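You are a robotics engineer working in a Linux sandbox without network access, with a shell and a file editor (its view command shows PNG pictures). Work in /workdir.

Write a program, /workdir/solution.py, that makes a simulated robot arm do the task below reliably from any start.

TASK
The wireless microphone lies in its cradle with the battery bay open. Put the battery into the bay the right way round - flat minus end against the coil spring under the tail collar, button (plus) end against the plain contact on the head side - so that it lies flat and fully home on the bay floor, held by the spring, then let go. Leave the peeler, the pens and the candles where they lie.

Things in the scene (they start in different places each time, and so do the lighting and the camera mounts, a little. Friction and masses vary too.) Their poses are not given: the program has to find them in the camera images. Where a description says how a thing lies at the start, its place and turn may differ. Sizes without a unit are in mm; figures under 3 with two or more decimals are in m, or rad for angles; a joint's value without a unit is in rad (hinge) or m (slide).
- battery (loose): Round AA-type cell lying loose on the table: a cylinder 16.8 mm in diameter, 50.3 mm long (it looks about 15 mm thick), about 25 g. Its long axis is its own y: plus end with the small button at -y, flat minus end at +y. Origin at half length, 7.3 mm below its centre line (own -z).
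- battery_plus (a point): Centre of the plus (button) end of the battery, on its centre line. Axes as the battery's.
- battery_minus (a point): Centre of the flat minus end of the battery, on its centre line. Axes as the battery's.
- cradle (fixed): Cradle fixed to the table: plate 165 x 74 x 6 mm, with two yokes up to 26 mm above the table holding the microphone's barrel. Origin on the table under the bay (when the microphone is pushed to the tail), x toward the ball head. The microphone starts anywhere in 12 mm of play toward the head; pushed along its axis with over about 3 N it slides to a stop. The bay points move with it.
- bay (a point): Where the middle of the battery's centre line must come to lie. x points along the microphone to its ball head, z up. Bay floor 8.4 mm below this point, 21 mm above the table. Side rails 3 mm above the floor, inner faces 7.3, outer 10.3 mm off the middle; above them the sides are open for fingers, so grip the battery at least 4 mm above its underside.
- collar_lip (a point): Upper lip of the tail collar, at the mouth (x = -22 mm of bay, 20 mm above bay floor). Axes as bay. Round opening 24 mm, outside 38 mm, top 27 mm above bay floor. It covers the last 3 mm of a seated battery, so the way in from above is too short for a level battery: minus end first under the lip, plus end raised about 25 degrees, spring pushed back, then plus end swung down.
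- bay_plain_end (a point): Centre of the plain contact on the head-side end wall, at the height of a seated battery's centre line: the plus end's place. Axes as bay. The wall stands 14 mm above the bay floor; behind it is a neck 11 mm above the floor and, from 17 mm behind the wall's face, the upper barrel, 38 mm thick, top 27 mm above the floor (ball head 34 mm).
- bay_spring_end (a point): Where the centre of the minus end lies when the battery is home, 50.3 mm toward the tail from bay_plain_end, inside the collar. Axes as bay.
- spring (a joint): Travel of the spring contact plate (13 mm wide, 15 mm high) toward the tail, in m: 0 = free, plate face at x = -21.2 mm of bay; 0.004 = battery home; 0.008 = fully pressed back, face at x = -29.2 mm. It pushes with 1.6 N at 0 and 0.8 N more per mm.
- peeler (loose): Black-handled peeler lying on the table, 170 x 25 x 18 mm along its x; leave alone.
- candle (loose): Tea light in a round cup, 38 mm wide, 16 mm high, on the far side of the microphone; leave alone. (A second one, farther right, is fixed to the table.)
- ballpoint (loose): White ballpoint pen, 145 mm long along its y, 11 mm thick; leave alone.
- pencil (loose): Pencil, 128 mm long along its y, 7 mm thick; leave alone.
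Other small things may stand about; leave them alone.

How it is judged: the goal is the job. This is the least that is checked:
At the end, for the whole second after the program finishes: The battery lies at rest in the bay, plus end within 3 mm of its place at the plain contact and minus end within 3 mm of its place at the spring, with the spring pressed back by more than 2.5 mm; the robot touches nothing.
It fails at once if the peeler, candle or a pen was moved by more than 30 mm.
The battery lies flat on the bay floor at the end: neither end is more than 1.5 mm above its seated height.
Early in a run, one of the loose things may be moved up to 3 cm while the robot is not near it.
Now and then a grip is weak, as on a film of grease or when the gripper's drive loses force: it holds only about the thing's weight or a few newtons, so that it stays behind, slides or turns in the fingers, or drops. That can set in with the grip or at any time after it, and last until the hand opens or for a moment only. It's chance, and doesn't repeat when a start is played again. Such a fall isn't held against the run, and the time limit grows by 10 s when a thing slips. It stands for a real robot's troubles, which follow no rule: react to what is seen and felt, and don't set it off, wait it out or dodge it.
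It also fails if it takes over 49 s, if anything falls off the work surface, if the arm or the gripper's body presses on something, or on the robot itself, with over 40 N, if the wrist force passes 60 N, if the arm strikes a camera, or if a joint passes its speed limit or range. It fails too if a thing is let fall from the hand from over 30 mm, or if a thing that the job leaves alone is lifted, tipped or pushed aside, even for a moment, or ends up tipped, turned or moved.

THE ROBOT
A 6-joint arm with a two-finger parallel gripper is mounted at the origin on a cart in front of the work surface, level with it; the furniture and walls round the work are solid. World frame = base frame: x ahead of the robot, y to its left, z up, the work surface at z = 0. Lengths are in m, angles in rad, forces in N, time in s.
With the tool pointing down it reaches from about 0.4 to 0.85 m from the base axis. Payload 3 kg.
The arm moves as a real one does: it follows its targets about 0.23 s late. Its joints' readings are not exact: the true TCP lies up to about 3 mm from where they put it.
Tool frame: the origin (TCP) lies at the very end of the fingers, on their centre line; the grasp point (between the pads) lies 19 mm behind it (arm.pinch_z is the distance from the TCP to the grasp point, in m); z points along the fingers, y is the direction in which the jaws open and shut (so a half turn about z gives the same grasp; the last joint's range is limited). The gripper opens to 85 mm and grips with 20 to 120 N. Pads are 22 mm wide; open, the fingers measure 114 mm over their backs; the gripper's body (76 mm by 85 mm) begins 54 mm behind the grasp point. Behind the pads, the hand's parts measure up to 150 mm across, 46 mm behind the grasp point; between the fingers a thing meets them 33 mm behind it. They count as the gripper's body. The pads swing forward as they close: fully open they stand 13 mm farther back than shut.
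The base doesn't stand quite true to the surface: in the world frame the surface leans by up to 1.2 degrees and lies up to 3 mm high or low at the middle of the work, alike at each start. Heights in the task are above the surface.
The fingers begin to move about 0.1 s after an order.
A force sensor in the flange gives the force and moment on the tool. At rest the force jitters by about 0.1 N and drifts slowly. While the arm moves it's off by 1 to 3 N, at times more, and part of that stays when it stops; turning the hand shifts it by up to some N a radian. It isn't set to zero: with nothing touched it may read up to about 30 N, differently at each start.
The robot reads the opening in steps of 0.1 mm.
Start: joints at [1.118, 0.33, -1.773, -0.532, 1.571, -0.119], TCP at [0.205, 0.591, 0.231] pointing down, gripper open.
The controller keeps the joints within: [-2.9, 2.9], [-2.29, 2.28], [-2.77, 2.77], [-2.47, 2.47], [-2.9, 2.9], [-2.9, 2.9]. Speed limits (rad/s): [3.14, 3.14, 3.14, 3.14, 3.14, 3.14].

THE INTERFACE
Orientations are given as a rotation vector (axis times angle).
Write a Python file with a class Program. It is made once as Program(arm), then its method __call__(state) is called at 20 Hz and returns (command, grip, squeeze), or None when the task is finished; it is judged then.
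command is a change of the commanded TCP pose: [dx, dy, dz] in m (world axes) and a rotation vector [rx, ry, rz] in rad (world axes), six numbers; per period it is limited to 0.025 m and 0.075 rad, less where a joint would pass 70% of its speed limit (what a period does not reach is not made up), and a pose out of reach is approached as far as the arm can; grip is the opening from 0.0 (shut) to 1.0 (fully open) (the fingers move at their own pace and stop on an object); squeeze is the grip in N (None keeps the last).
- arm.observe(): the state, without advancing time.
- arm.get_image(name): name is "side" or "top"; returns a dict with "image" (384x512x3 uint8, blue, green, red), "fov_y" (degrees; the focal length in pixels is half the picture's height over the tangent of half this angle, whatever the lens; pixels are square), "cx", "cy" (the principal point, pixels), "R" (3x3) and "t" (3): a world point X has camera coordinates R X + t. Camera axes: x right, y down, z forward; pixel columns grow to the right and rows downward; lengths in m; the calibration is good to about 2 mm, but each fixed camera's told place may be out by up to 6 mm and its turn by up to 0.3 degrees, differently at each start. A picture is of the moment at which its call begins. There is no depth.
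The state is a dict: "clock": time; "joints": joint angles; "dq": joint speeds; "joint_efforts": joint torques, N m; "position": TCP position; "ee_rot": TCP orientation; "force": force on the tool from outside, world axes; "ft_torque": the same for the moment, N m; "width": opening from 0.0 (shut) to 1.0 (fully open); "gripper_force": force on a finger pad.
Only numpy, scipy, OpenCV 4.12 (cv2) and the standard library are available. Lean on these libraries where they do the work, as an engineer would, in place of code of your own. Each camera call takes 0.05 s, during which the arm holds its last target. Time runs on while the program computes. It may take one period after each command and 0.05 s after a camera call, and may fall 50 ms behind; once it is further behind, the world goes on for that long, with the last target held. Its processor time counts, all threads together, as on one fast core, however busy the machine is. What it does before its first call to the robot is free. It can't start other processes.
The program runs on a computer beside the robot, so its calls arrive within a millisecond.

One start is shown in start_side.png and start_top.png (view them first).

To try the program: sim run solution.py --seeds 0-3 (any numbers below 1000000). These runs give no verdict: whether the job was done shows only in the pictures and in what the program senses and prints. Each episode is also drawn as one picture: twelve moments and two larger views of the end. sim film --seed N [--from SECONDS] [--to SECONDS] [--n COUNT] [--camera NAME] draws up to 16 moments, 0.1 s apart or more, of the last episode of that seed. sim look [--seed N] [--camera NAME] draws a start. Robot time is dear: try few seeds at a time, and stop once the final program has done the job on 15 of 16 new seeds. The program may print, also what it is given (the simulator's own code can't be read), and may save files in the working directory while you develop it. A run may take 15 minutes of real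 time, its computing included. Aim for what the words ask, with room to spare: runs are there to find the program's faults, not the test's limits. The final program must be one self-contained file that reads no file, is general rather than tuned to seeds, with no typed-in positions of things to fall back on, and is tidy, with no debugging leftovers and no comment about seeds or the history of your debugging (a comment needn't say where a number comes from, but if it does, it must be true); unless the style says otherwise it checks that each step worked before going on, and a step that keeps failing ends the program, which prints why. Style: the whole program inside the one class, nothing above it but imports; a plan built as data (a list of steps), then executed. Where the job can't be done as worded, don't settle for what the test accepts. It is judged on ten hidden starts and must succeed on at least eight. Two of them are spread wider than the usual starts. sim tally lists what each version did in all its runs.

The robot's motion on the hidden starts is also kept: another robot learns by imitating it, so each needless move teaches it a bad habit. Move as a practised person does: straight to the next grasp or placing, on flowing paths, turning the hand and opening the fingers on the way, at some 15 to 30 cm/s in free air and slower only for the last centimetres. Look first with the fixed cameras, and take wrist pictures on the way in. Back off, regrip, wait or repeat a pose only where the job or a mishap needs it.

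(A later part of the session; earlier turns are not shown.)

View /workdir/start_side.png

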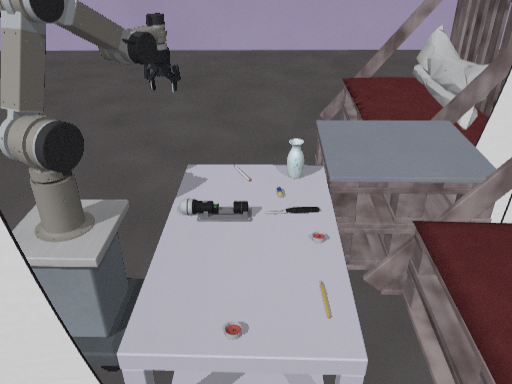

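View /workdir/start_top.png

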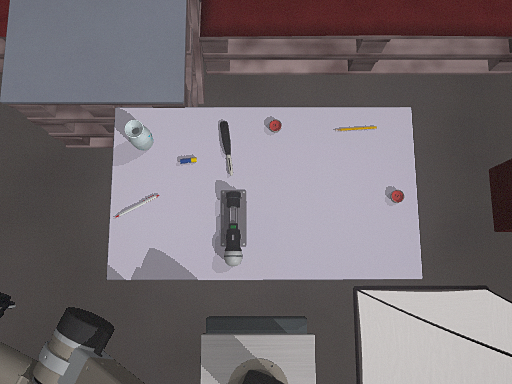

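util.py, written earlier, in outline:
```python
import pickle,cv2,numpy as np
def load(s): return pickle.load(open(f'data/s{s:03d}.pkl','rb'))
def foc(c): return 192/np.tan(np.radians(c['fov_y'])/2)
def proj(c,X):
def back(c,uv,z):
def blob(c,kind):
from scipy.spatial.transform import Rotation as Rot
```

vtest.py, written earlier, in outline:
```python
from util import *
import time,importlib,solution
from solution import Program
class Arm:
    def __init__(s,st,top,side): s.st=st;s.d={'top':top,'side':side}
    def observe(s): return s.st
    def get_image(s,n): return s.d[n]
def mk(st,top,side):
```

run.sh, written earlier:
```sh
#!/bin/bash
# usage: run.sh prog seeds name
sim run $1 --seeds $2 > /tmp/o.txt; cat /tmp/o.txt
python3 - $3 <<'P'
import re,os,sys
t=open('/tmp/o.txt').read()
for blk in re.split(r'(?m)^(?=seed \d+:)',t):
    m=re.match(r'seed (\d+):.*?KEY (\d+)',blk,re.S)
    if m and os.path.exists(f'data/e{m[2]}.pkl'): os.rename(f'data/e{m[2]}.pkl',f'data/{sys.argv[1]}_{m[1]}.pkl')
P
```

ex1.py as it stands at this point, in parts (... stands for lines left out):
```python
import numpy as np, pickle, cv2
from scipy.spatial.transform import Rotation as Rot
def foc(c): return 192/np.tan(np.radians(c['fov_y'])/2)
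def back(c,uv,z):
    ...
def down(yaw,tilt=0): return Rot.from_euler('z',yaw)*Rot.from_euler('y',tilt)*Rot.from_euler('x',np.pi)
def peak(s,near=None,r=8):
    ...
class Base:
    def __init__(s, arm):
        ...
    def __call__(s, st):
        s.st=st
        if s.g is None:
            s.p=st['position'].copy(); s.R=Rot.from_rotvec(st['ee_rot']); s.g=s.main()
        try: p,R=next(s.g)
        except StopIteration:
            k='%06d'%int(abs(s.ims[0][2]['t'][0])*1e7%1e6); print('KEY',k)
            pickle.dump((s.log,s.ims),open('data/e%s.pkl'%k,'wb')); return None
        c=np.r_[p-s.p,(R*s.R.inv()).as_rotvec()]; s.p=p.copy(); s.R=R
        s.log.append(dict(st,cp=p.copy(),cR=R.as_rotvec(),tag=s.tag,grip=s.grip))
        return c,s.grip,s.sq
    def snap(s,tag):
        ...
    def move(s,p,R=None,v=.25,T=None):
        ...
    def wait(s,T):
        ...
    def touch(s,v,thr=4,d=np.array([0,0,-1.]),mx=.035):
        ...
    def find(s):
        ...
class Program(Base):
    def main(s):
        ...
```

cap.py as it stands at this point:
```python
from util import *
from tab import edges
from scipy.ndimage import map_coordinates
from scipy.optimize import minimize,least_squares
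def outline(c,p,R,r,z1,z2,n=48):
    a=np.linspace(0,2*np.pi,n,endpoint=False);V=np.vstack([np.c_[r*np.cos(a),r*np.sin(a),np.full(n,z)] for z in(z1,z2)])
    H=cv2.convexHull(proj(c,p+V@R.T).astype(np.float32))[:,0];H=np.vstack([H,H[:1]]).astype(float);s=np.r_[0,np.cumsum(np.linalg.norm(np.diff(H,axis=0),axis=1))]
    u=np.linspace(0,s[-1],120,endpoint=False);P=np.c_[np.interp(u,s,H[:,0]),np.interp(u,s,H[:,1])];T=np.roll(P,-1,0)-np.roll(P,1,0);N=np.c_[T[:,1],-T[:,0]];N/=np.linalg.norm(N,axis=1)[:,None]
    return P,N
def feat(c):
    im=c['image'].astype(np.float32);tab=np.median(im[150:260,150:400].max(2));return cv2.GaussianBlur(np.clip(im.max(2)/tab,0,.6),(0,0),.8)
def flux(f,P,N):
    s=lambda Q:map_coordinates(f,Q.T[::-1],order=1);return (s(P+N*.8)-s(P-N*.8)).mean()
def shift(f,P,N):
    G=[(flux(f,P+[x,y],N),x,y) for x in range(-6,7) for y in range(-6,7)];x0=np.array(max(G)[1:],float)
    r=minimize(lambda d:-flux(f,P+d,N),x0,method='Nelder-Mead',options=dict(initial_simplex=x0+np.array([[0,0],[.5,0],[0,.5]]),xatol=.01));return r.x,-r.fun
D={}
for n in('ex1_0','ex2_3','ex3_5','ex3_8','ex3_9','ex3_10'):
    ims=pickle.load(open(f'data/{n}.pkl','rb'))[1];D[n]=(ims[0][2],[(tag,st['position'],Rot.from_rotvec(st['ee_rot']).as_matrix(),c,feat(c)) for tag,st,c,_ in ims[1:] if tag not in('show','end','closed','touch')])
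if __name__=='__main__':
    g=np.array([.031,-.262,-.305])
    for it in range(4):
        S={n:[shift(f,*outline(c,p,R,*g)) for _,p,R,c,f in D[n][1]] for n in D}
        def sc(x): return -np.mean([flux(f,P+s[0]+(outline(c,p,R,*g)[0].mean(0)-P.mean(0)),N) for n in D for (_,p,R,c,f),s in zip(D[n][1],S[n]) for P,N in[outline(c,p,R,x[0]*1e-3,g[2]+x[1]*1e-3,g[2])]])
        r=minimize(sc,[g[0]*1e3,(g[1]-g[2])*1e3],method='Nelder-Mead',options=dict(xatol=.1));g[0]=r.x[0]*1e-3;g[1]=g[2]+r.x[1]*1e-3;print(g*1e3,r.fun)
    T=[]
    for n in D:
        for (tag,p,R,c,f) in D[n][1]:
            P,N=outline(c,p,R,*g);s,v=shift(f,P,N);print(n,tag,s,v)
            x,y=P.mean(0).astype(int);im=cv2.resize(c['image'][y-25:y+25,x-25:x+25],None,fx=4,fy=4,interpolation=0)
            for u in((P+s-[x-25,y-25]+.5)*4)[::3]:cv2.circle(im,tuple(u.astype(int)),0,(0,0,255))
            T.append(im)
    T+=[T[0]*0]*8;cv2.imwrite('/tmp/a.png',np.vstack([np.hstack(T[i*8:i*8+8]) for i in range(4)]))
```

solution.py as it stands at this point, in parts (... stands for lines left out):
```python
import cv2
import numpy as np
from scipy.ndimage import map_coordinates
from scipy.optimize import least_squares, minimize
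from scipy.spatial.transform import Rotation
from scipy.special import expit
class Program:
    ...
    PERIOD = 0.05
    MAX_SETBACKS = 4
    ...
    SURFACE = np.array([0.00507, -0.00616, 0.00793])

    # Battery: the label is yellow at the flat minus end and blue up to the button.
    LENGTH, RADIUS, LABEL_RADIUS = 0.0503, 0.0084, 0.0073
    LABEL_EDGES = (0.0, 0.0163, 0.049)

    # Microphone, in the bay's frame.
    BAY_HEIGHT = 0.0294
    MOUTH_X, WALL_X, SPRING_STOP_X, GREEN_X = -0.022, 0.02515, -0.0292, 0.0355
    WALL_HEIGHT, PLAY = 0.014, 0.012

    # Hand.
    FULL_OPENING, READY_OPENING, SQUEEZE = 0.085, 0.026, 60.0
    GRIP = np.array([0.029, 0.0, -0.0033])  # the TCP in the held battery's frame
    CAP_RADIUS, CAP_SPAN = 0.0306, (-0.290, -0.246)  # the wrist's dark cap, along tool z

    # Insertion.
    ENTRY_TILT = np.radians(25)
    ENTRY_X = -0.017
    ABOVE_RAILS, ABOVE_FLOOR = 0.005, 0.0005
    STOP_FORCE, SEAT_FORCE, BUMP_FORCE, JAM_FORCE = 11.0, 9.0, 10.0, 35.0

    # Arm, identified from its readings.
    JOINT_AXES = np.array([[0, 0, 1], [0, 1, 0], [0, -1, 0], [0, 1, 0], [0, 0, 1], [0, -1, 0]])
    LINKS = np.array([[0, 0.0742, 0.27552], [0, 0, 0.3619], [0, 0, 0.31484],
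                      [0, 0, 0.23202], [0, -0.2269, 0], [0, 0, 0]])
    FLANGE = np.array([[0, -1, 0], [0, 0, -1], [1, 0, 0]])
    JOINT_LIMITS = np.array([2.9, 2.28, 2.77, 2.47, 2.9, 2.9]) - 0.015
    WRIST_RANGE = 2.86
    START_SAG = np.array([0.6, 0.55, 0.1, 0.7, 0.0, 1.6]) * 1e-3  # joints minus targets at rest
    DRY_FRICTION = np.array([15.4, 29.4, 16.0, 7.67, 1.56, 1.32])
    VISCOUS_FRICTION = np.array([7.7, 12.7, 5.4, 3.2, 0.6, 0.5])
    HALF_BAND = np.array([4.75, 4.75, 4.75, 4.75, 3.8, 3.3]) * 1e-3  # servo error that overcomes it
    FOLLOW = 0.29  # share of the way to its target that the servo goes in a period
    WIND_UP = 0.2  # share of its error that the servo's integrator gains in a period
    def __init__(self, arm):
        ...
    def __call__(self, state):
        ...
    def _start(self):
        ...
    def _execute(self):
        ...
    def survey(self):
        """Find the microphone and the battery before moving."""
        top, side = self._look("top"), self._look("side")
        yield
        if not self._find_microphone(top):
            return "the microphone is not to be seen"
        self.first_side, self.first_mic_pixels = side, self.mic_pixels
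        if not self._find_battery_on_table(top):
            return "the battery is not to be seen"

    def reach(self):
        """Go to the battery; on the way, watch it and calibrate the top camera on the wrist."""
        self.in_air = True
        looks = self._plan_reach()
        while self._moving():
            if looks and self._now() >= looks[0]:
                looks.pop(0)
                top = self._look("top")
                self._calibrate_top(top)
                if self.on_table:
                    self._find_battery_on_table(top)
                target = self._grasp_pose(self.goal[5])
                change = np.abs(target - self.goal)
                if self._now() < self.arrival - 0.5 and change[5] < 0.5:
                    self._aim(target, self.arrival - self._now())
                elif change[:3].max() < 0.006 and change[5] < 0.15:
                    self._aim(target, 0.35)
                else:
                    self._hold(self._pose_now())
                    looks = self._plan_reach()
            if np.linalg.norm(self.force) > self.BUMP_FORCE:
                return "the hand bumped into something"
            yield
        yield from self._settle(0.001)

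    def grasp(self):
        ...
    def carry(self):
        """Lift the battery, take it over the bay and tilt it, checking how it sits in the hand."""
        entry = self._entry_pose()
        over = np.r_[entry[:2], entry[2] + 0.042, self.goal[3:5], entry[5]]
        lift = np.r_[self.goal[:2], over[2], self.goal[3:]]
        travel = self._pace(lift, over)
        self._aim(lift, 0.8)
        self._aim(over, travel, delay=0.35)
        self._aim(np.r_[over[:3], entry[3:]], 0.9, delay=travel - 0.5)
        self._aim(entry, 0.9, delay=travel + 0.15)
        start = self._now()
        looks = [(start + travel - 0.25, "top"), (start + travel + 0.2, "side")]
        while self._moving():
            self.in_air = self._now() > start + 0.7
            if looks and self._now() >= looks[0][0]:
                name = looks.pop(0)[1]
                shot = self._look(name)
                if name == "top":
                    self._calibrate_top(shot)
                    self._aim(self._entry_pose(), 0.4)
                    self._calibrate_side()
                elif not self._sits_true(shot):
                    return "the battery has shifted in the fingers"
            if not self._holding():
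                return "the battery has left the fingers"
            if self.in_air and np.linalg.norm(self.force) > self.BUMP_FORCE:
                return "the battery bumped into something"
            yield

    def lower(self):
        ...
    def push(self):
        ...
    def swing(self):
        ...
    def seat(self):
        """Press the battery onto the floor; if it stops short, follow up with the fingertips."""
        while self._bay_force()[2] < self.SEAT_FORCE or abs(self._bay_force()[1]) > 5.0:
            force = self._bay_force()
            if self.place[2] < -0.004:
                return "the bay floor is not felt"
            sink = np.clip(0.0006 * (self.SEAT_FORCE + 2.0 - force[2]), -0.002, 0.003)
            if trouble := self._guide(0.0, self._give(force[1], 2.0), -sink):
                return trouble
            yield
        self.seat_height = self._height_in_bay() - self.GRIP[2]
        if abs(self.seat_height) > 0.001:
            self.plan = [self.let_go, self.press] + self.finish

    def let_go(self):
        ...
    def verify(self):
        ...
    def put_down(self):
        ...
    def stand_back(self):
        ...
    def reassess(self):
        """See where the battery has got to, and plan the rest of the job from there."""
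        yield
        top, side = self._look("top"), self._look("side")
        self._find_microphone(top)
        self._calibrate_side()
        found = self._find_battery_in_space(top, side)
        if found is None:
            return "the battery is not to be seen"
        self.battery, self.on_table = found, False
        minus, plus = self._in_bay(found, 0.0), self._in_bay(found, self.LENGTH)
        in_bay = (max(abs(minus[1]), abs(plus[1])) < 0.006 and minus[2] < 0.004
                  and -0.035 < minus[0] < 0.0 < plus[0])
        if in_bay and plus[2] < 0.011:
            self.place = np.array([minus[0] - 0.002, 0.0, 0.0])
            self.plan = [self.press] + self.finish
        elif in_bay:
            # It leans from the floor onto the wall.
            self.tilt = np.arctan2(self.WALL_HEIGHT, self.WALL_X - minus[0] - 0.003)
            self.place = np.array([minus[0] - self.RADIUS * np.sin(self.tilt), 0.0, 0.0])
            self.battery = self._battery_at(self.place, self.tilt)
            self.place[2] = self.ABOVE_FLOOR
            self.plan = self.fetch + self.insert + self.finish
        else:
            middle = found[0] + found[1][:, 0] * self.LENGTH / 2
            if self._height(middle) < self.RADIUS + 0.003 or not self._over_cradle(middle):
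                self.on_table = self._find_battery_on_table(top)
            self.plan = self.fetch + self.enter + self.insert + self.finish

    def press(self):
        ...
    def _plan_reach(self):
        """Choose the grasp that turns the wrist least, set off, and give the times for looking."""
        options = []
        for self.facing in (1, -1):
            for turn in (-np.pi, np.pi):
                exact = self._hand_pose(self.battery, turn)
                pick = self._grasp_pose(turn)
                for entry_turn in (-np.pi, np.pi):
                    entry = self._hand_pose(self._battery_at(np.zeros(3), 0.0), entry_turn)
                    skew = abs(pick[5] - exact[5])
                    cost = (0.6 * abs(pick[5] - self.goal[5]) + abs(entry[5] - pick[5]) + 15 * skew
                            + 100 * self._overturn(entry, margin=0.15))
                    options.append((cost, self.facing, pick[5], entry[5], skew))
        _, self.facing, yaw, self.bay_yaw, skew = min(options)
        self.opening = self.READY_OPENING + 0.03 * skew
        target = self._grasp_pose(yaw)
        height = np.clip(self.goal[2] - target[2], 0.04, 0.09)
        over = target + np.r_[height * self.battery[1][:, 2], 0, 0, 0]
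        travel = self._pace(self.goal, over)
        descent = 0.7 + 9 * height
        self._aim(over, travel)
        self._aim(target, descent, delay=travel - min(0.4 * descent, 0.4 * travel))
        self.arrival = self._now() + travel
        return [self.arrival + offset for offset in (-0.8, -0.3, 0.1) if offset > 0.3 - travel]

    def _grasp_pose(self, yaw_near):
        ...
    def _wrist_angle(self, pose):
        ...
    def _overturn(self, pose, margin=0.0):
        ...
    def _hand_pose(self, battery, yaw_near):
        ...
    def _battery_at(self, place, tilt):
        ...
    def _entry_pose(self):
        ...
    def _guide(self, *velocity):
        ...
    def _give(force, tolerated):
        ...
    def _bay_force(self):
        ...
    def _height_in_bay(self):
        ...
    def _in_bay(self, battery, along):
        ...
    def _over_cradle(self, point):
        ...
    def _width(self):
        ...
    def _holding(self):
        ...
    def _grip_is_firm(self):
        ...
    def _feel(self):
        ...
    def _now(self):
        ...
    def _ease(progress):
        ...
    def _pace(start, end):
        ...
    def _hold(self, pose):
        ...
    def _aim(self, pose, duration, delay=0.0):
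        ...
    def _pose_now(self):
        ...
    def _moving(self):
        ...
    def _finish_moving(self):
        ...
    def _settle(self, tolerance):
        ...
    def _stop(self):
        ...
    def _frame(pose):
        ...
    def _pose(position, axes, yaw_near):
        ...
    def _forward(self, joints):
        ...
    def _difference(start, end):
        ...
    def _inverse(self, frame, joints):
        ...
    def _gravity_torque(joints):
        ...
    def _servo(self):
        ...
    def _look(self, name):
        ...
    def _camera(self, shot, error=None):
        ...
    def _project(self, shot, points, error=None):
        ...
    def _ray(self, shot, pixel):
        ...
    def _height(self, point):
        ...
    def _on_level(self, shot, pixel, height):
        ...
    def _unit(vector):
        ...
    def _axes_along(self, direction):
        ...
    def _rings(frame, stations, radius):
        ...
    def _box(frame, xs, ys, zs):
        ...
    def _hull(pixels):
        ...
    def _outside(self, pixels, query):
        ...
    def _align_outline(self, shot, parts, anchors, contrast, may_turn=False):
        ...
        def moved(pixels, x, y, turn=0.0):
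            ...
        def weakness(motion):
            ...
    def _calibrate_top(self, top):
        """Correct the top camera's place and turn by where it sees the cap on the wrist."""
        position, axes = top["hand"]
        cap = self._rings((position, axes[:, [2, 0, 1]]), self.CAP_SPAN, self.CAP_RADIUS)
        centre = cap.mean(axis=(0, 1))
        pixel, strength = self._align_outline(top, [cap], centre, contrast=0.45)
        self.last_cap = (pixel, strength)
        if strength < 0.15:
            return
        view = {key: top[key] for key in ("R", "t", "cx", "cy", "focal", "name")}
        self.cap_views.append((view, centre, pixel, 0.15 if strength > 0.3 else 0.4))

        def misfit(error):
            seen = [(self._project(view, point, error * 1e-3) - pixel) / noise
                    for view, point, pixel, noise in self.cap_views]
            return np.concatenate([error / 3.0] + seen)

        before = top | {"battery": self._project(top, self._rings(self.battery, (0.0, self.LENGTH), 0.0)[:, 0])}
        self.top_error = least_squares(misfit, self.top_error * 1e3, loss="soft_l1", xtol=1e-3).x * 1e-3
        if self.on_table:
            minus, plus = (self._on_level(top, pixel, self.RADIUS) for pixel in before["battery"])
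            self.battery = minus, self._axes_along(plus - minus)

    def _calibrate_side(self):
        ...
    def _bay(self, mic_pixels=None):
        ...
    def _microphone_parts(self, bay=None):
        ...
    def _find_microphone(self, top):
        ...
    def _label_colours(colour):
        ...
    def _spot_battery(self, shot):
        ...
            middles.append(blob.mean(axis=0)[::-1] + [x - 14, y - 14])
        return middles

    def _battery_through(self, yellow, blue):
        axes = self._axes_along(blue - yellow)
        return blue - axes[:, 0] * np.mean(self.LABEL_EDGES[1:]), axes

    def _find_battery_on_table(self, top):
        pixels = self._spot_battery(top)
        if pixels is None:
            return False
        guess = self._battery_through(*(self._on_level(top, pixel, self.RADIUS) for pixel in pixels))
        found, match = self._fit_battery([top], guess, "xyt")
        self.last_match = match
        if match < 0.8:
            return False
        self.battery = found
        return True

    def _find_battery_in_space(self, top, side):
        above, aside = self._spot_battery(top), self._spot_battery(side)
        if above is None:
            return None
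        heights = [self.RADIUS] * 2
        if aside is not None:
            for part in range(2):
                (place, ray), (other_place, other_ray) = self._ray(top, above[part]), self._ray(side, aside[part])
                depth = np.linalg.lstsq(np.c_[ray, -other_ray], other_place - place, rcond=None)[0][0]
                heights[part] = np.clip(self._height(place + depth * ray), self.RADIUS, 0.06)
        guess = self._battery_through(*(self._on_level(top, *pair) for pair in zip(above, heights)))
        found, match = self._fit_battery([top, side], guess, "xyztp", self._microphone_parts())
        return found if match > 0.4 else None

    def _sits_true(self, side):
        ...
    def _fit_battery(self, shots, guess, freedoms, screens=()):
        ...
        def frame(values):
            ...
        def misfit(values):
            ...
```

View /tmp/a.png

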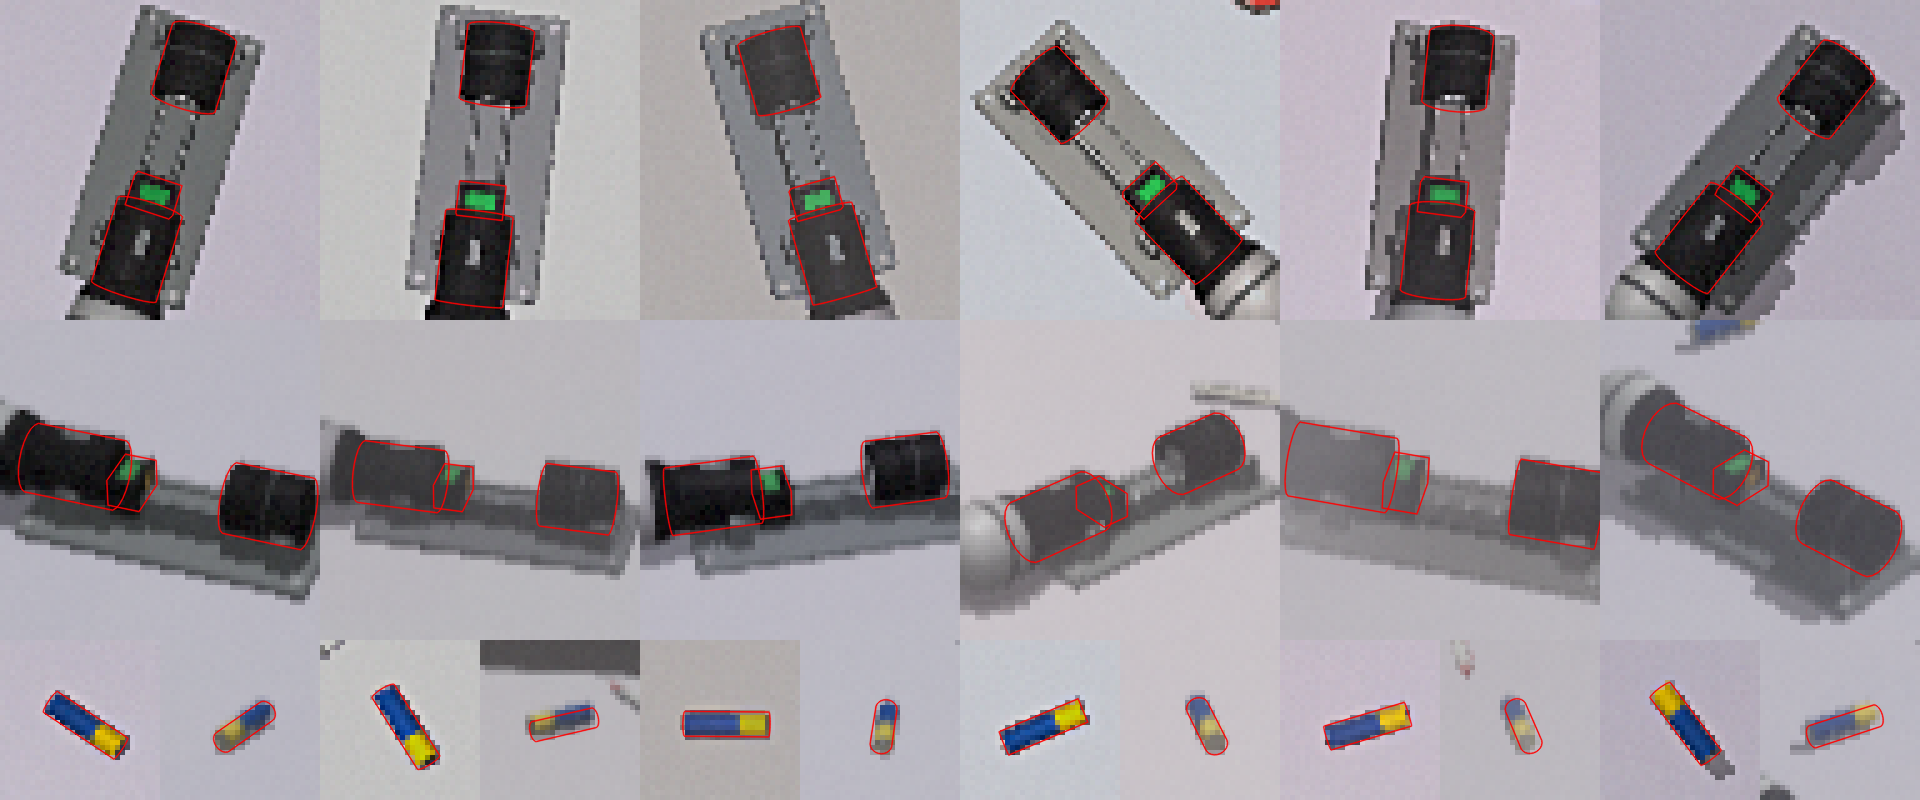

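```bash
cd /workdir; python3 - <<'E'
s=open('solution.py').read()
s=s.replace("-0.0292, 0.0355","-0.0292, 0.0346")
s=s.replace('''                if self.on_table:
                    self._find_battery_on_table(top)
                target''','''                if self.on_table and not self._hand_hides_battery(top):
                    self._find_battery_on_table(top)
                target''')
s=s.replace("if match < 0.8:","if match < 0.72:")
s=s.replace('''    def _find_battery_in_space(''','''    def _hand_hides_battery(self, top):
        position, axes = top["hand"]
        spine = position, axes[:, [2, 0, 1]]
        hand = np.vstack([self._rings(spine, (0.0,), 0.025), self._rings(spine, (-0.08, -0.29), 0.055)])
        ends = self._project(top, self._ends(self.battery))
        return self._outside(self._project(top, hand), ends).min() < 2.0

    def _ends(self, battery):
        return battery[0] + np.outer([0.0, self.LENGTH], battery[1][:, 0])

    def _find_battery_in_space(''')
s=s.replace('''before = top | {"battery": self._project(top, self._rings(self.battery, (0.0, self.LENGTH), 0.0)[:, 0])}''','''ends = self._project(top, self._ends(self.battery))''').replace('''for pixel in before["battery"])''','''for end in ends)''').replace("(self._on_level(top, pixel, self.RADIUS) for end in ends)","(self._on_level(top, end, self.RADIUS) for end in ends)")
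open('solution.py','w').write(s)
E
cat > devtail.py <<'E'

import pickle,time
np.set_printoptions(precision=2,suppress=True,linewidth=200)
Sol=Program
class Program(Sol):
    def __init__(s,arm):
        super().__init__(arm); s.log=[]; s.shots=[]; s.prev=None; s.seen={}; s.key=None
    def _look(s,n):
        sh=super()._look(n); s.shots.append(dict({k:v for k,v in sh.items() if k not in('colour','work')},t_=s.state['clock'],step=s.step.__name__,top_error=s.top_error,side_shift=s.side_shift))
        s.key=s.key or '%06d'%int(abs(sh['t'][0])*1e7%1e6)
        return sh
    def tamper(s,out): return out
    def __call__(s,st):
        t0=time.process_time(); out=super().__call__(st); cpu=time.process_time()-t0
        n=s.step.__name__
        if n!=s.prev: print('%.2f %s'%(st['clock'],n),(getattr(s,'place',np.zeros(3))*1e3) if n in('push','swing','seat','let_go') else ''); s.prev=n
        for k in('in_hand','verdict','seat_height','last_cap'):
            v=getattr(s,k,None)
            if v is not s.seen.get(k):
                s.seen[k]=v
                if k=='last_cap': print('   cap %.2f'%v[1],s.top_error*1e3,'match %.2f'%s.last_match,s.battery[0][:2]*1e3)
                elif k=='seat_height': print('   seat %.2f'%(v*1e3))
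                else: print('  ',k,*[np.round(x,2) for x in v])
        d=dict(s.state,step=n,F=s.force,cpu=cpu,wanted=s.wanted,target=s.sent[1],side=s.band_side,pose=s._pose_now())
        if hasattr(s,'facing') and s.mic_pixels:
            o,A=s._bay(); ax=Rotation.from_rotvec(s.state['ee_rot']).as_matrix()@np.diag([s.facing,-s.facing,-1]); c=(s.state['position']-ax@s.GRIP-o)@A; th=np.arcsin(ax[:,0]@A[:,2])
            d.update(Fb=s.force@A,meas=c-s.RADIUS*np.array([np.sin(th),0,np.cos(th)-1]),th=th,place=getattr(s,'place',np.zeros(3)),tilt=getattr(s,'tilt',0.),bay=(o,A),facing=s.facing)
        s.log.append(d)
        if out is None or np.linalg.norm(s.force)>38 or (st['clock']>46 and len(s.log)%20==0):
            if out is None: s._look('side');s._look('top')
            pickle.dump((s.log,s.shots),open('data/e%s.pkl'%s.key,'wb')); print('KEY',s.key)
        return out and s.tamper(out)
E
cat > dev.sh <<'E'
#!/bin/bash
cat solution.py devtail.py $3 > dev.py; ./run.sh dev.py $1 ${2:-r}
E
chmod +x dev.sh
cat > pl.py <<'E'
from util import *
import sys
def show(n,fn,all=False):
    log,sh=pickle.load(open(f'data/{n}.pkl','rb'));print('cpu max',max(l['cpu'] for l in log),np.median([l['cpu'] for l in log]))
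    L=[l for l in log if 'Fb' in l and (all or l['step'] in('lower','push','swing','seat','let_go','press'))];g=lambda k:np.array([l[k] for l in L]);t=g('clock');st=g('step')
    mk=[(t[i],st[i]) for i in range(len(t)) if i==0 or st[i]!=st[i-1]]
    if all:
        v=np.gradient(g('position'),t,axis=0);P=[('pos',g('position')*1e3),('speed',np.c_[v,np.linalg.norm(v,axis=1)]*100),('F',g('F')),('q',g('joints')),('cmd step mrad',np.vstack([np.zeros(6),np.diff(g('target'),axis=0)])*1e3),('width',np.c_[g('width')*85,g('gripper_force')])]
    else:
        P=[('Fb',g('Fb')),('x cmd/meas',np.clip(np.c_[g('place')[:,0],g('meas')[:,0]]*1e3,-50,-10)),('y cmd/meas, h cmd/meas',np.clip(np.c_[g('place')[:,1],g('meas')[:,1],g('place')[:,2],g('meas')[:,2]]*1e3,-4,6)),('tilt',np.degrees(np.c_[g('tilt'),g('th')])),('q - wanted mrad',np.clip((g('joints')[3:]-g('wanted')[:-3])*1e3,-10,10)[np.r_[0,0,0,:len(t)-3]][:,:4]),('target-wanted',np.clip((g('target')-g('wanted'))*1e3,-40,40)[:,:4])]
    plot(P,fn,t,marks=mk,H=200)
if __name__=='__main__': show(sys.argv[1],sys.argv[2],len(sys.argv)>3)
E
./dev.sh 0; python3 pl.py r_0 /tmp/a.png;python3 pl.py r_0 /tmp/b.png all
```

```text
seed 0: ran (21.13 s, 0.18 s of it while the program computed)
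  peaks (forces smoothed over 0.04 s; joint_speed as a share of its limit): {'wrist_N': 23.13, 'joint_speed': 0.55}
  printed:
    0.00 survey 
    0.15 reach 
       cap 0.33 [-1.88 -1.03 -0.45  1.9  -1.05  0.34] match 0.89 [530.52 136.95]
       cap 0.34 [-1.77 -0.93 -1.09  1.83 -0.89  0.78] match 0.89 [530.6  137.21]
       cap 0.35 [-1.81 -1.05 -1.72  1.51 -0.58  1.53] match 0.89 [530.83 137.44]
    reach: the hand bumped into something
    4.90 let_go [0. 0. 0.]
    5.70 stand_back 
    7.00 reassess 
    7.05 reach 
       cap 0.22 [-1.62 -0.81 -3.03  1.24 -0.67  3.07] match 0.89 [522.68 126.32]
       cap 0.34 [-1.62 -0.8  -2.92  1.29 -0.67  2.72] match 0.88 [522.58 126.37]
       cap 0.35 [-1.58 -0.77 -3.14  1.17 -0.64  3.22] match 0.88 [522.71 126.41]
    9.73 grasp 
    9.93 carry 
       cap 0.41 [-1.61 -0.69 -3.97  1.06 -0.57  2.95] match 0.88 [522.75 126.53]
       in_hand [ 0.55 -0.   -0.89] 0.79 0.92
    12.93 lower 
    13.83 push [-17.8   0.    0.5]
    15.98 swing [-36.42   0.     0.9 ]
    18.28 seat [-34.2    0.01   1.04]
    18.58 let_go [-34.2    0.01   0.35]
       seat 0.53
    19.58 verify 
    The battery is home.
       verdict [-3.28  0.    2.26] 2.36 0.86
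    KEY 407362
seed 0 drawn, picture: /workdir/pics/film_26_0.png
1 run
cpu max 0.15793015200000005 0.0
cpu max 0.15793015200000005 0.0
```

View /workdir/pics/film_26_0.png

View /tmp/a.png

View /tmp/b.png

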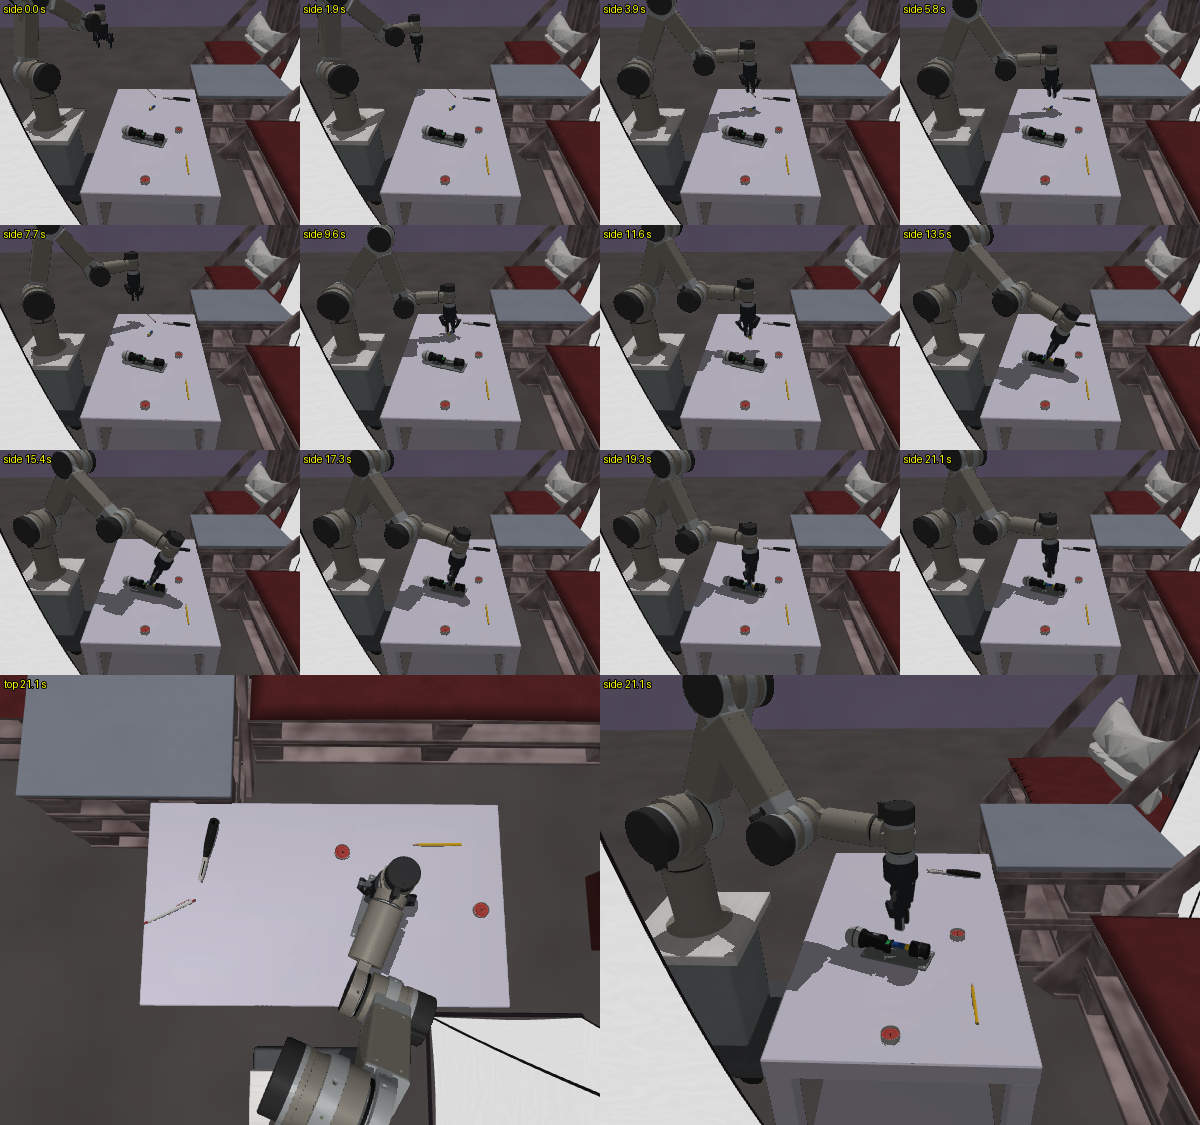

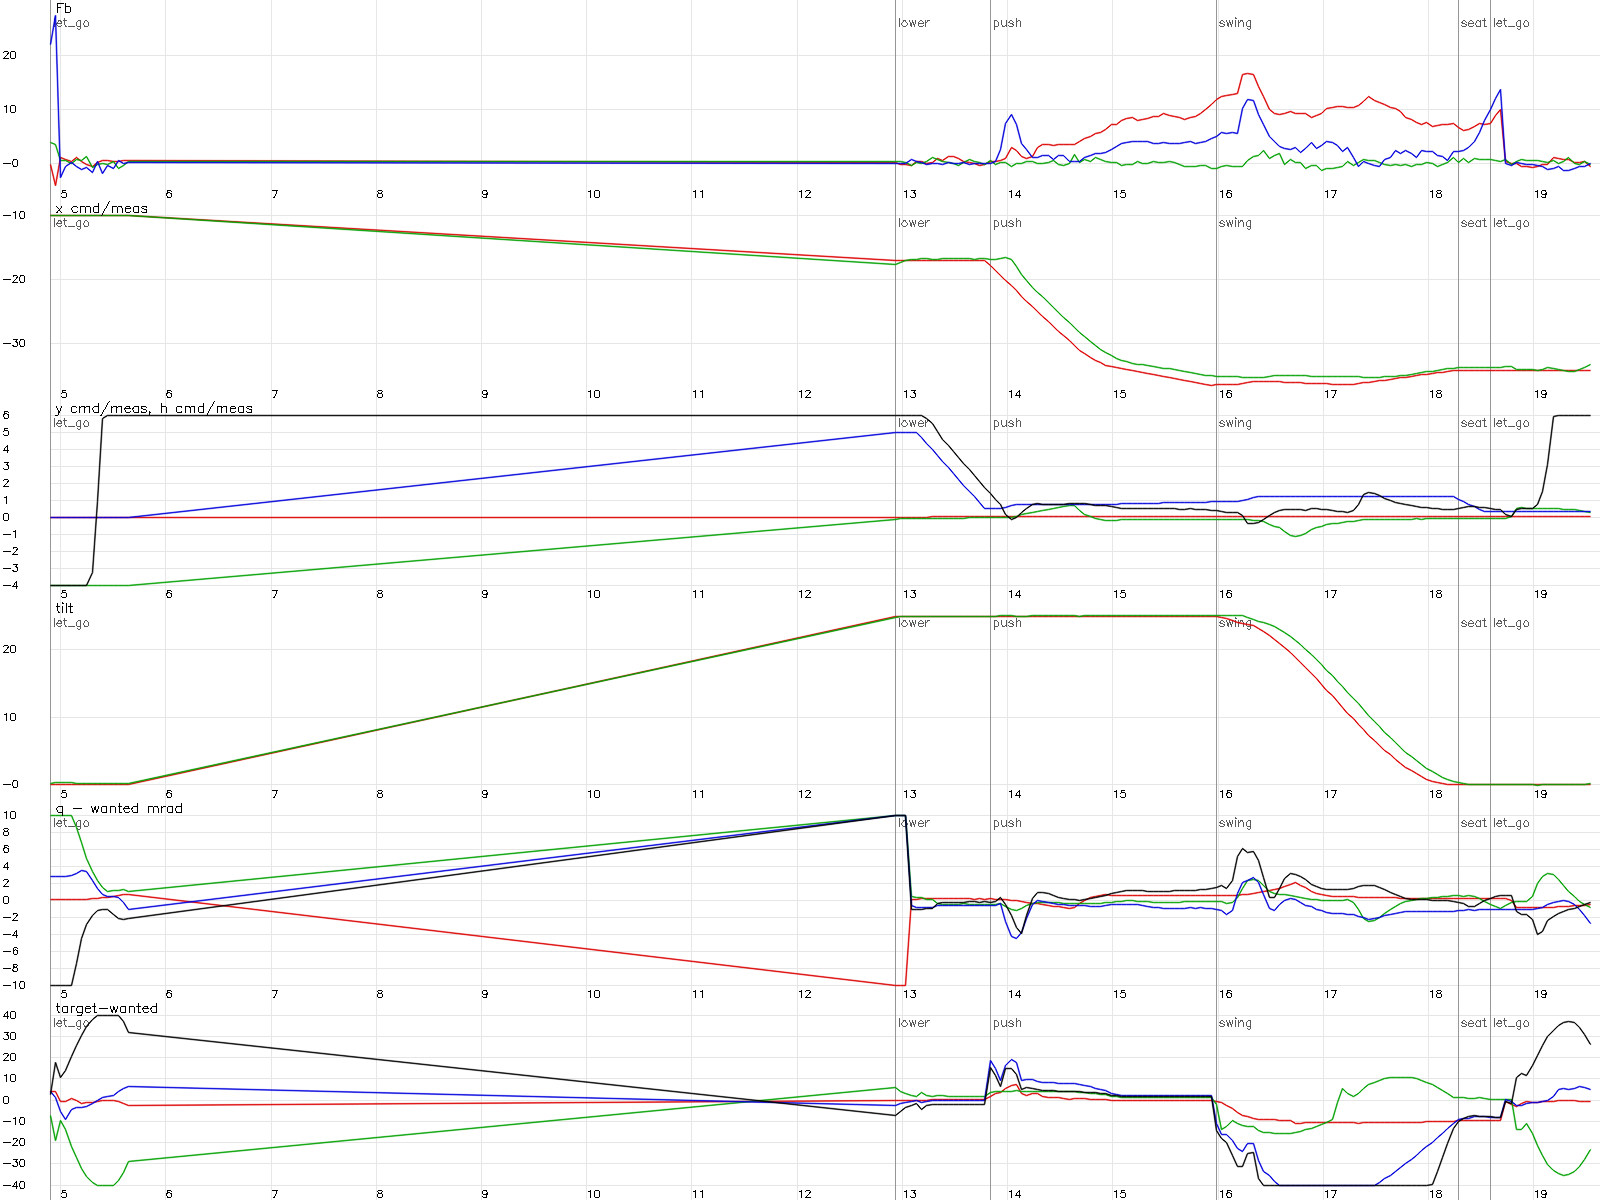

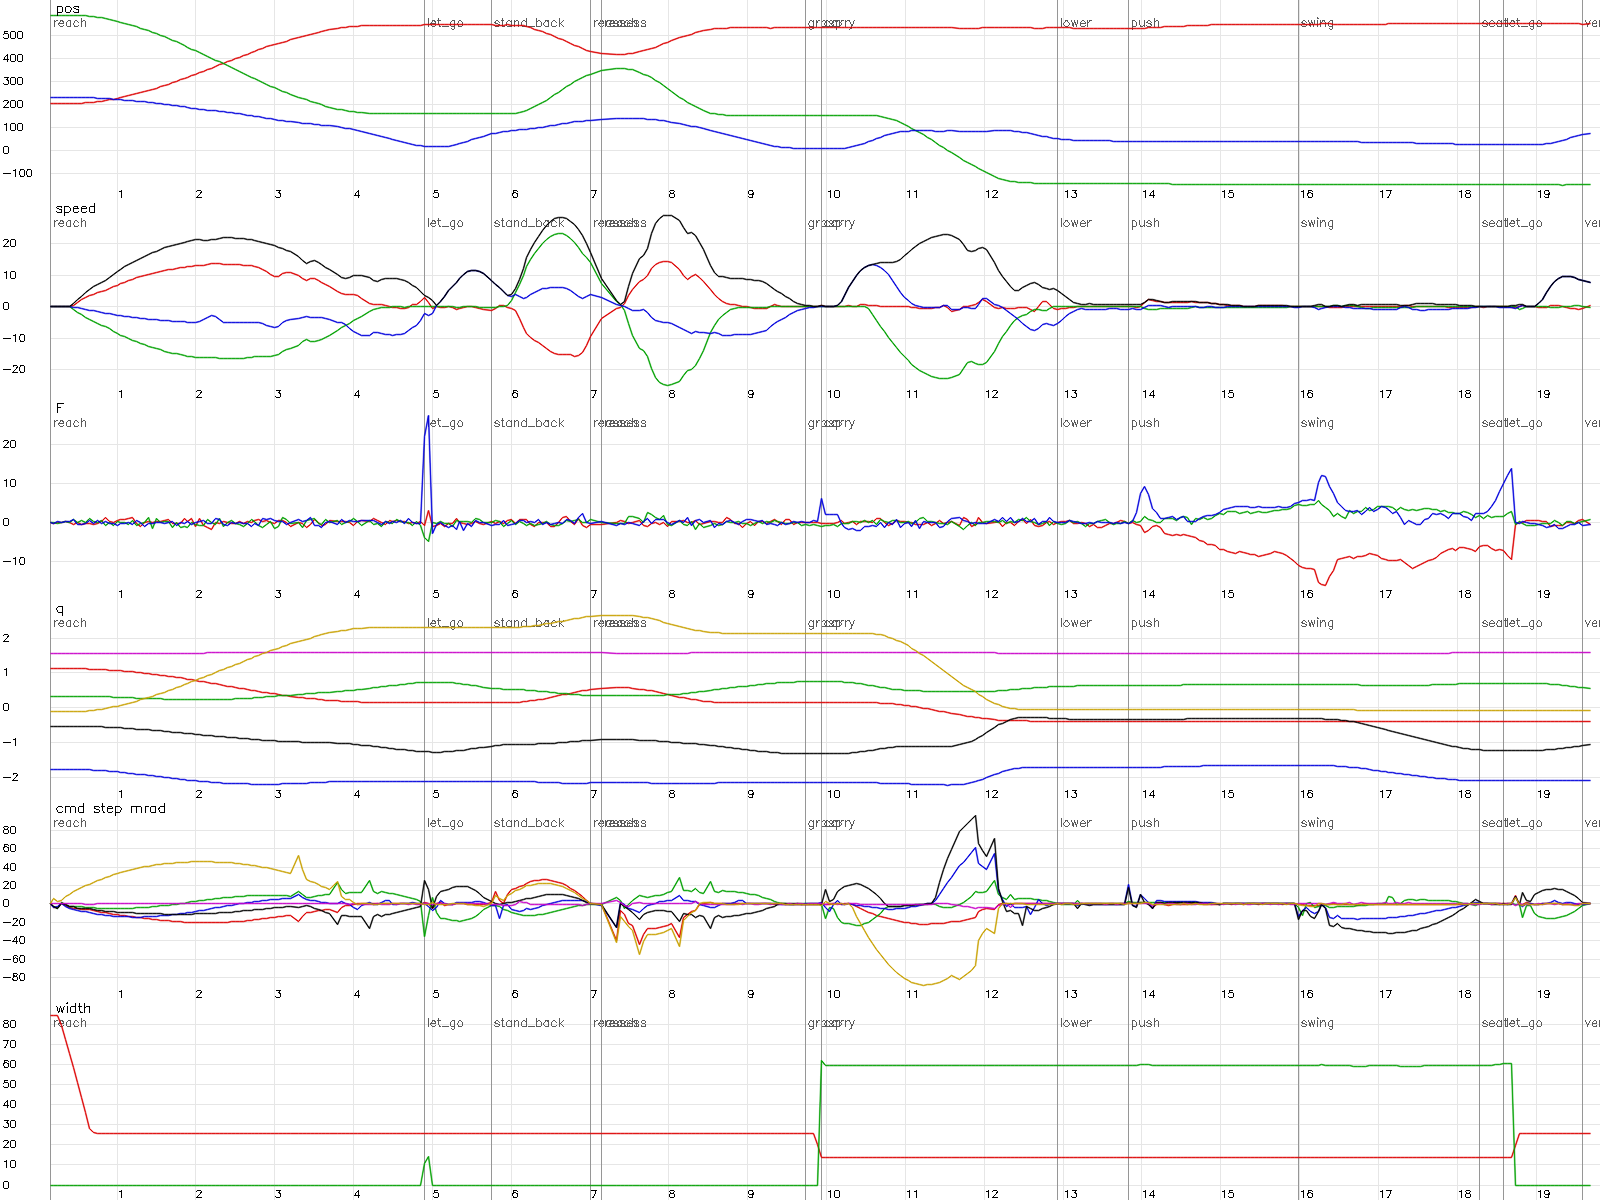

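```bash
cd /workdir; sim film --seed 0 --from 3.2 --to 5.6 --n 12 --camera side; python3 - <<'E'
from vtest import *
log,sh=pickle.load(open('data/r_0.pkl','rb'));T=[]
for s in sh[:9]:
    if s['name']=='top':
        p=mk(log[0],s,s);c=p._look('top');ok=p._find_battery_on_table(c);print(s['t_'],ok and p.battery[0]*1e3,ok and p.battery[1][:,0],getattr(p,'last_match',0),s['hand'][0]*1e3)
        T.append(draw(p,c,np.array([.545,.16,0]),[],R=30,k=4))
cv2.imwrite('/tmp/a.png',np.hstack(T))
for l in log:
    if 4.4<l['clock']<5.2:print(l['clock'],l['pose'][:3]*1e3,l['position']*1e3,l['pose'][5],l['joints'][0]-l['joints'][5],l['F'])
E
```

View /tmp/a.png

```text
picture: /workdir/pics/part_0_0.png
0.05 [535.11 139.49  11.28] [0.55 0.83 0.  ] 0.8912454987687565 [204.57 590.32 230.74]
3.3 [535.09 139.5   11.28] [0.55 0.83 0.  ] 0.8911157107964724 [487.76 237.66 122.97]
3.8 [537.96 122.38  11.13] [0.56 0.83 0.  ] 0.904057855371693 [529.27 184.57 105.07]
4.2 False False 0.6918080926130498 [544.46 163.84  77.27]
7.1 [526.68 128.42  11.24] [0.41 0.91 0.  ] 0.8898216108835473 [427.02 339.51 133.08]
7.6333 [526.67 128.42  11.24] [0.41 0.91 0.  ] 0.8903180859902323 [426.08 345.72 138.96]
4.45 [546.86 161.47  28.1 ] [546.41 161.55  51.17] -2.1540331413028713 -2.153002228866256 [ 0.61  0.02 -0.15]
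4.5 [546.87 161.53  24.44] [546.44 161.52  46.69] -2.1539244698673423 -2.153565307339431 [ 0.23 -0.34  0.25]
4.55 [546.86 161.57  21.04] [546.35 161.51  42.21] -2.1538823319637697 -2.1538965145428692 [ 0.47  0.74 -0.12]
4.6 [546.84 161.6   17.95] [546.17 161.5   37.81] -2.1538823319637697 -2.1540965461645962 [0.28 0.35 0.39]
4.65 [546.82 161.62  15.21] [545.9  161.45  33.54] -2.1538823319637697 -2.154258401868303 [ 0.32 -0.13 -0.2 ]
4.7 [546.81 161.64  12.85] [545.58 161.4   29.44] -2.1538823319637697 -2.1543982044454313 [-0.15 -0.06  0.91]
4.75 [546.8  161.65  10.93] [545.82 161.43  25.92] -2.1538823319637697 -2.154555587988618 [-0.05 -0.85  0.08]
4.8 [546.79 161.67   9.46] [546.22 161.49  22.82] -2.1538823319637697 -2.1546954156689457 [-0.33  0.24 -0.26]
4.85 [546.78 161.67   8.51] [546.45 161.53  19.89] -2.1538823319637697 -2.1548308395950686 [ 0.12 -0.71 -0.22]
4.9 [547.75 161.49  18.37] [547.75 161.48  18.37] -2.15540054814738 -2.1553926944934583 [-0.8  -3.88 21.94]
4.95 [547.75 161.49  19.15] [549.41 161.63  17.62] -2.15540054814738 -2.1556743790696484 [ 2.98 -4.78 27.48]
5.0 [547.76 161.47  21.36] [548.98 161.73  15.7 ] -2.15540054814738 -2.1555010134460586 [-1.09 -0.09 -2.72]
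5.05 [547.77 161.44  24.79] [548.93 161.73  15.56] -2.15540054814738 -2.1554883663627527 [-0.8  -0.2  -0.62]
5.1 [547.78 161.41  29.24] [549.06 161.75  16.12] -2.15540054814738 -2.155484066533629 [-0.35  0.11  0.04]
5.15 [547.8  161.36  34.51] [548.87 161.72  17.31] -2.15540054814738 -2.1554951166718106 [-1.13 -0.25 -0.7 ]
```

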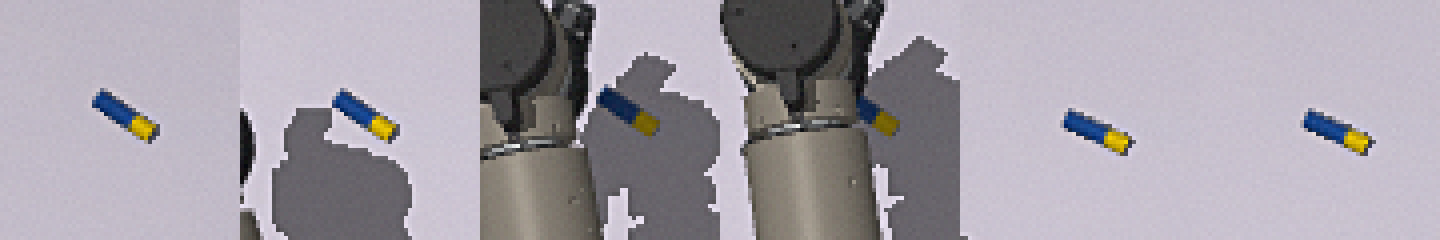

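```bash
cd /workdir; python3 - <<'E'
s=open('solution.py').read()
def rep(a,b):
    global s
    assert s.count(a)==1,(s.count(a),a); s=s.replace(a,b)
rep('''        if not self._find_battery_on_table(top):
            return "the battery is not to be seen"

    def reach''','''        if not self._start_watching(top, side):
            return "the battery is not to be seen"

    def reach''')
rep('''            if looks and self._now() >= looks[0]:
                looks.pop(0)
                top = self._look("top")
                self._calibrate_top(top)
                if self.on_table and not self._hand_hides_battery(top):
                    self._find_battery_on_table(top)
''','''            if looks and self._now() >= looks[0][0]:
                shot = self._look(looks.pop(0)[1])
                if shot["name"] == "top":
                    self._calibrate_top(shot)
                if self.on_table:
                    self._watch_battery(shot)
''')
rep('''        return [self.arrival + offset for offset in (-0.8, -0.3, 0.1) if offset > 0.3 - travel]''',
'''        looks = (-0.8, "top"), (-0.15, "top"), (0.25, "side")
        return [(self.arrival + offset, name) for offset, name in looks if offset > 0.3 - travel]''')
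rep("self.on_table = self._find_battery_on_table(top)","self._start_watching(top, side)")
a=s.index("    def _find_battery_on_table");b=s.index("    def _ends(")
s=s[:a]+'''    def _find_battery_on_table(self, shot, least_match):
        pixels = self._spot_battery(shot)
        if pixels is None:
            return None
        guess = self._battery_through(*(self._on_level(shot, pixel, self.RADIUS) for pixel in pixels))
        found, match = self._fit_battery([shot], guess, "xyt")
        self.last_match = match
        return found if match > least_match else None

    def _start_watching(self, top, side):
        """Find the battery lying on the table, and note where the side camera puts it."""
        found = self._find_battery_on_table(top, 0.6)
        self.on_table = found is not None
        if self.on_table:
            self.battery = found
            found = self._find_battery_on_table(side, 0.6)
            self.side_ends = found and self._ends(found)
        return self.on_table

    def _watch_battery(self, shot):
        """Follow the battery if it is moved. The side camera is trusted only for the change."""
        found = self._find_battery_on_table(shot, 0.82 if shot["name"] == "top" else 0.7)
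        if found is None:
            return
        if shot["name"] == "top":
            change = self._ends(found) - self._ends(self.battery)
        elif self.side_ends is not None:
            change = self._ends(found) - self.side_ends
            self.side_change = (change.ravel() * 1e3, self.last_match)
            if np.linalg.norm(change.mean(axis=0)) < 0.003 and np.abs(change).max() < 0.006:
                return
        else:
            return
        minus, plus = self._ends(self.battery) + change
        self.battery = minus, self._axes_along(plus - minus)
        if self.side_ends is not None:
            self.side_ends = self.side_ends + change

'''+s[b:]
rep("self._aim(np.r_[over[:3], entry[3:]], 0.9, delay=travel - 0.5)","self._aim(np.r_[over[:3], entry[3:]], 1.3, delay=travel - 0.6)")
rep("travel = self._pace(lift, over)\n        self._aim(lift","travel = max(self._pace(lift, over), 1.0)\n        self._aim(lift")
rep('(start + travel + 0.2, "side")','(start + travel + 0.35, "side")')
rep("self._aim(entry, 0.9, delay=travel + 0.15)","self._aim(entry, 0.9, delay=travel + 0.25)")
rep("0.005, 0.0005","0.005, 0.0009")
open('solution.py','w').write(s)
E
sed -i "s/'seat_height','last_cap'/'seat_height','last_cap','side_change'/" devtail.py; ./dev.sh 0-3
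```

```text
seed 0: ran (17.55 s, 0.05 s of it while the program computed)
  peaks (forces smoothed over 0.04 s; joint_speed as a share of its limit): {'wrist_N': 19.89, 'joint_speed': 0.53}
  printed:
    0.00 survey 
    0.15 reach 
       cap 0.33 [-1.88 -1.03 -0.45  1.9  -1.05  0.34] match 0.89 [530.52 136.95]
       cap 0.34 [-1.84 -0.98 -1.13  1.51 -0.78  1.57] match 0.83 [533.66 120.02]
       cap 0.36 [-1.78 -1.07 -1.81  1.31 -0.49  2.26] match 0.67 [533.85 120.28]
       side_change [ 0.81 -0.66 -0.01 -0.06 -0.11 -0.  ] 0.77
    5.85 grasp 
    6.05 carry 
       cap 0.41 [-1.44 -0.78 -3.84  1.16 -0.45  2.96] match 0.77 [534.04 120.47]
       in_hand [ 0.33  0.   -0.06] -1.96 0.91
    9.30 lower 
    10.35 push [-17.8   0.    0.9]
    12.45 swing [-36.74   0.     0.95]
    14.75 seat [-34.55  -0.     1.11]
    15.05 let_go [-34.55  -0.     0.41]
       seat 0.59
    16.05 verify 
    The battery is home.
       verdict [-3.26 -0.    2.17] 2.74 0.86
    KEY 407362
seed 1: ran (16.15 s)
  peaks (forces smoothed over 0.04 s; joint_speed as a share of its limit): {'wrist_N': 21.04, 'joint_speed': 0.37}
  printed:
    0.00 survey 
    0.15 reach 
       cap 0.34 [ 2.7  -3.23 -0.5  -2.44 -3.33 -0.37] match 0.89 [490.45 158.95]
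       cap 0.44 [ 2.56 -3.42  0.39 -2.44 -3.48 -0.71] match 0.89 [513.31 148.53]
       cap 0.42 [ 2.34 -3.19  0.94 -2.62 -3.87 -0.79] match 0.00 [513.4  148.28]
       side_change [ 0.44  0.3  -0.    0.54  0.41 -0.  ] 0.84
    4.80 grasp 
    5.00 carry 
       cap 0.38 [ 2.08 -3.54  0.97 -2.65 -3.58 -1.77] match 0.84 [513.32 148.34]
       in_hand [ 3.63 -0.   -1.07] -5.34 0.89
    8.00 lower 
    9.00 push [-17.8   0.    0.9]
    11.00 swing [-33.87   0.03   0.98]
    13.25 seat [-31.36   0.02   0.99]
    13.60 let_go [-31.36   0.02   0.13]
       seat 0.49
    14.65 verify 
    The battery is home.
       verdict [-2.43  0.    0.74] 4.48 0.88
    KEY 350984
seed 2: ran (16.0 s)
  peaks (forces smoothed over 0.04 s; joint_speed as a share of its limit): {'wrist_N': 20.62, 'joint_speed': 0.33}
  printed:
    0.00 survey 
    0.15 reach 
       cap 0.13 [0. 0. 0. 0. 0. 0.] match 0.88 [471.9  304.46]
       cap 0.21 [-1.51 -1.79 -0.61  1.55 -2.07  0.46] match 0.88 [467.97 299.62]
       side_change [-0.09  0.24  0.   -0.77 -0.07  0.  ] 0.77
    3.55 grasp 
    3.75 carry 
       cap 0.41 [-1.26 -1.11 -2.95  1.66 -1.61  0.5 ] match 0.77 [467.83 300.46]
       in_hand [ 1.35 -0.   -0.68] 1.54 0.83
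    7.55 lower 
    8.55 push [-17.8   0.    0.9]
    10.70 swing [-36.63   0.01   1.29]
    13.05 seat [-34.34   0.     1.52]
    13.50 let_go [-34.34   0.     0.42]
       seat 0.37
    14.50 verify 
    The battery is home.
       verdict [-4.39  0.    1.55] 2.06 0.88
    KEY 463705
seed 3: ran (14.65 s, 0.05 s of it while the program computed)
  peaks (forces smoothed over 0.04 s; joint_speed as a share of its limit): {'wrist_N': 19.9, 'joint_speed': 0.27}
  printed:
    0.00 survey 
    0.15 reach 
       cap 0.23 [ 0.23  0.34  0.12 -0.23  0.36 -0.08] match 0.89 [599.22 157.55]
       cap 0.32 [ 0.37  1.01 -1.03 -0.3   1.08  0.6 ] match 0.80 [599.18 159.12]
       side_change [-0.18 -1.62 -0.01 -0.36 -2.77 -0.02] 0.84
    4.20 grasp 
    4.40 carry 
       cap 0.32 [ 0.48  0.98 -1.47 -0.25  1.25  0.65] match 0.84 [599.13 159.3 ]
       in_hand [-0.19 -0.   -0.33] 0.4 0.83
    6.60 lower 
    7.55 push [-17.8   0.    0.9]
    9.45 swing [-32.38  -0.02   1.36]
    11.75 seat [-30.12   0.     1.53]
    12.10 let_go [-30.12   0.     0.63]
       seat 0.52
    13.15 verify 
    The battery is home.
       verdict [-0.03 -0.    1.56] -0.18 0.88
    KEY 365897
seed 0 drawn, picture: /workdir/pics/film_30_0.png
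seed 1 drawn, picture: /workdir/pics/film_30_1.png
seed 2 drawn, picture: /workdir/pics/film_30_2.png
seed 3 drawn, picture: /workdir/pics/film_30_3.png
4 run
```

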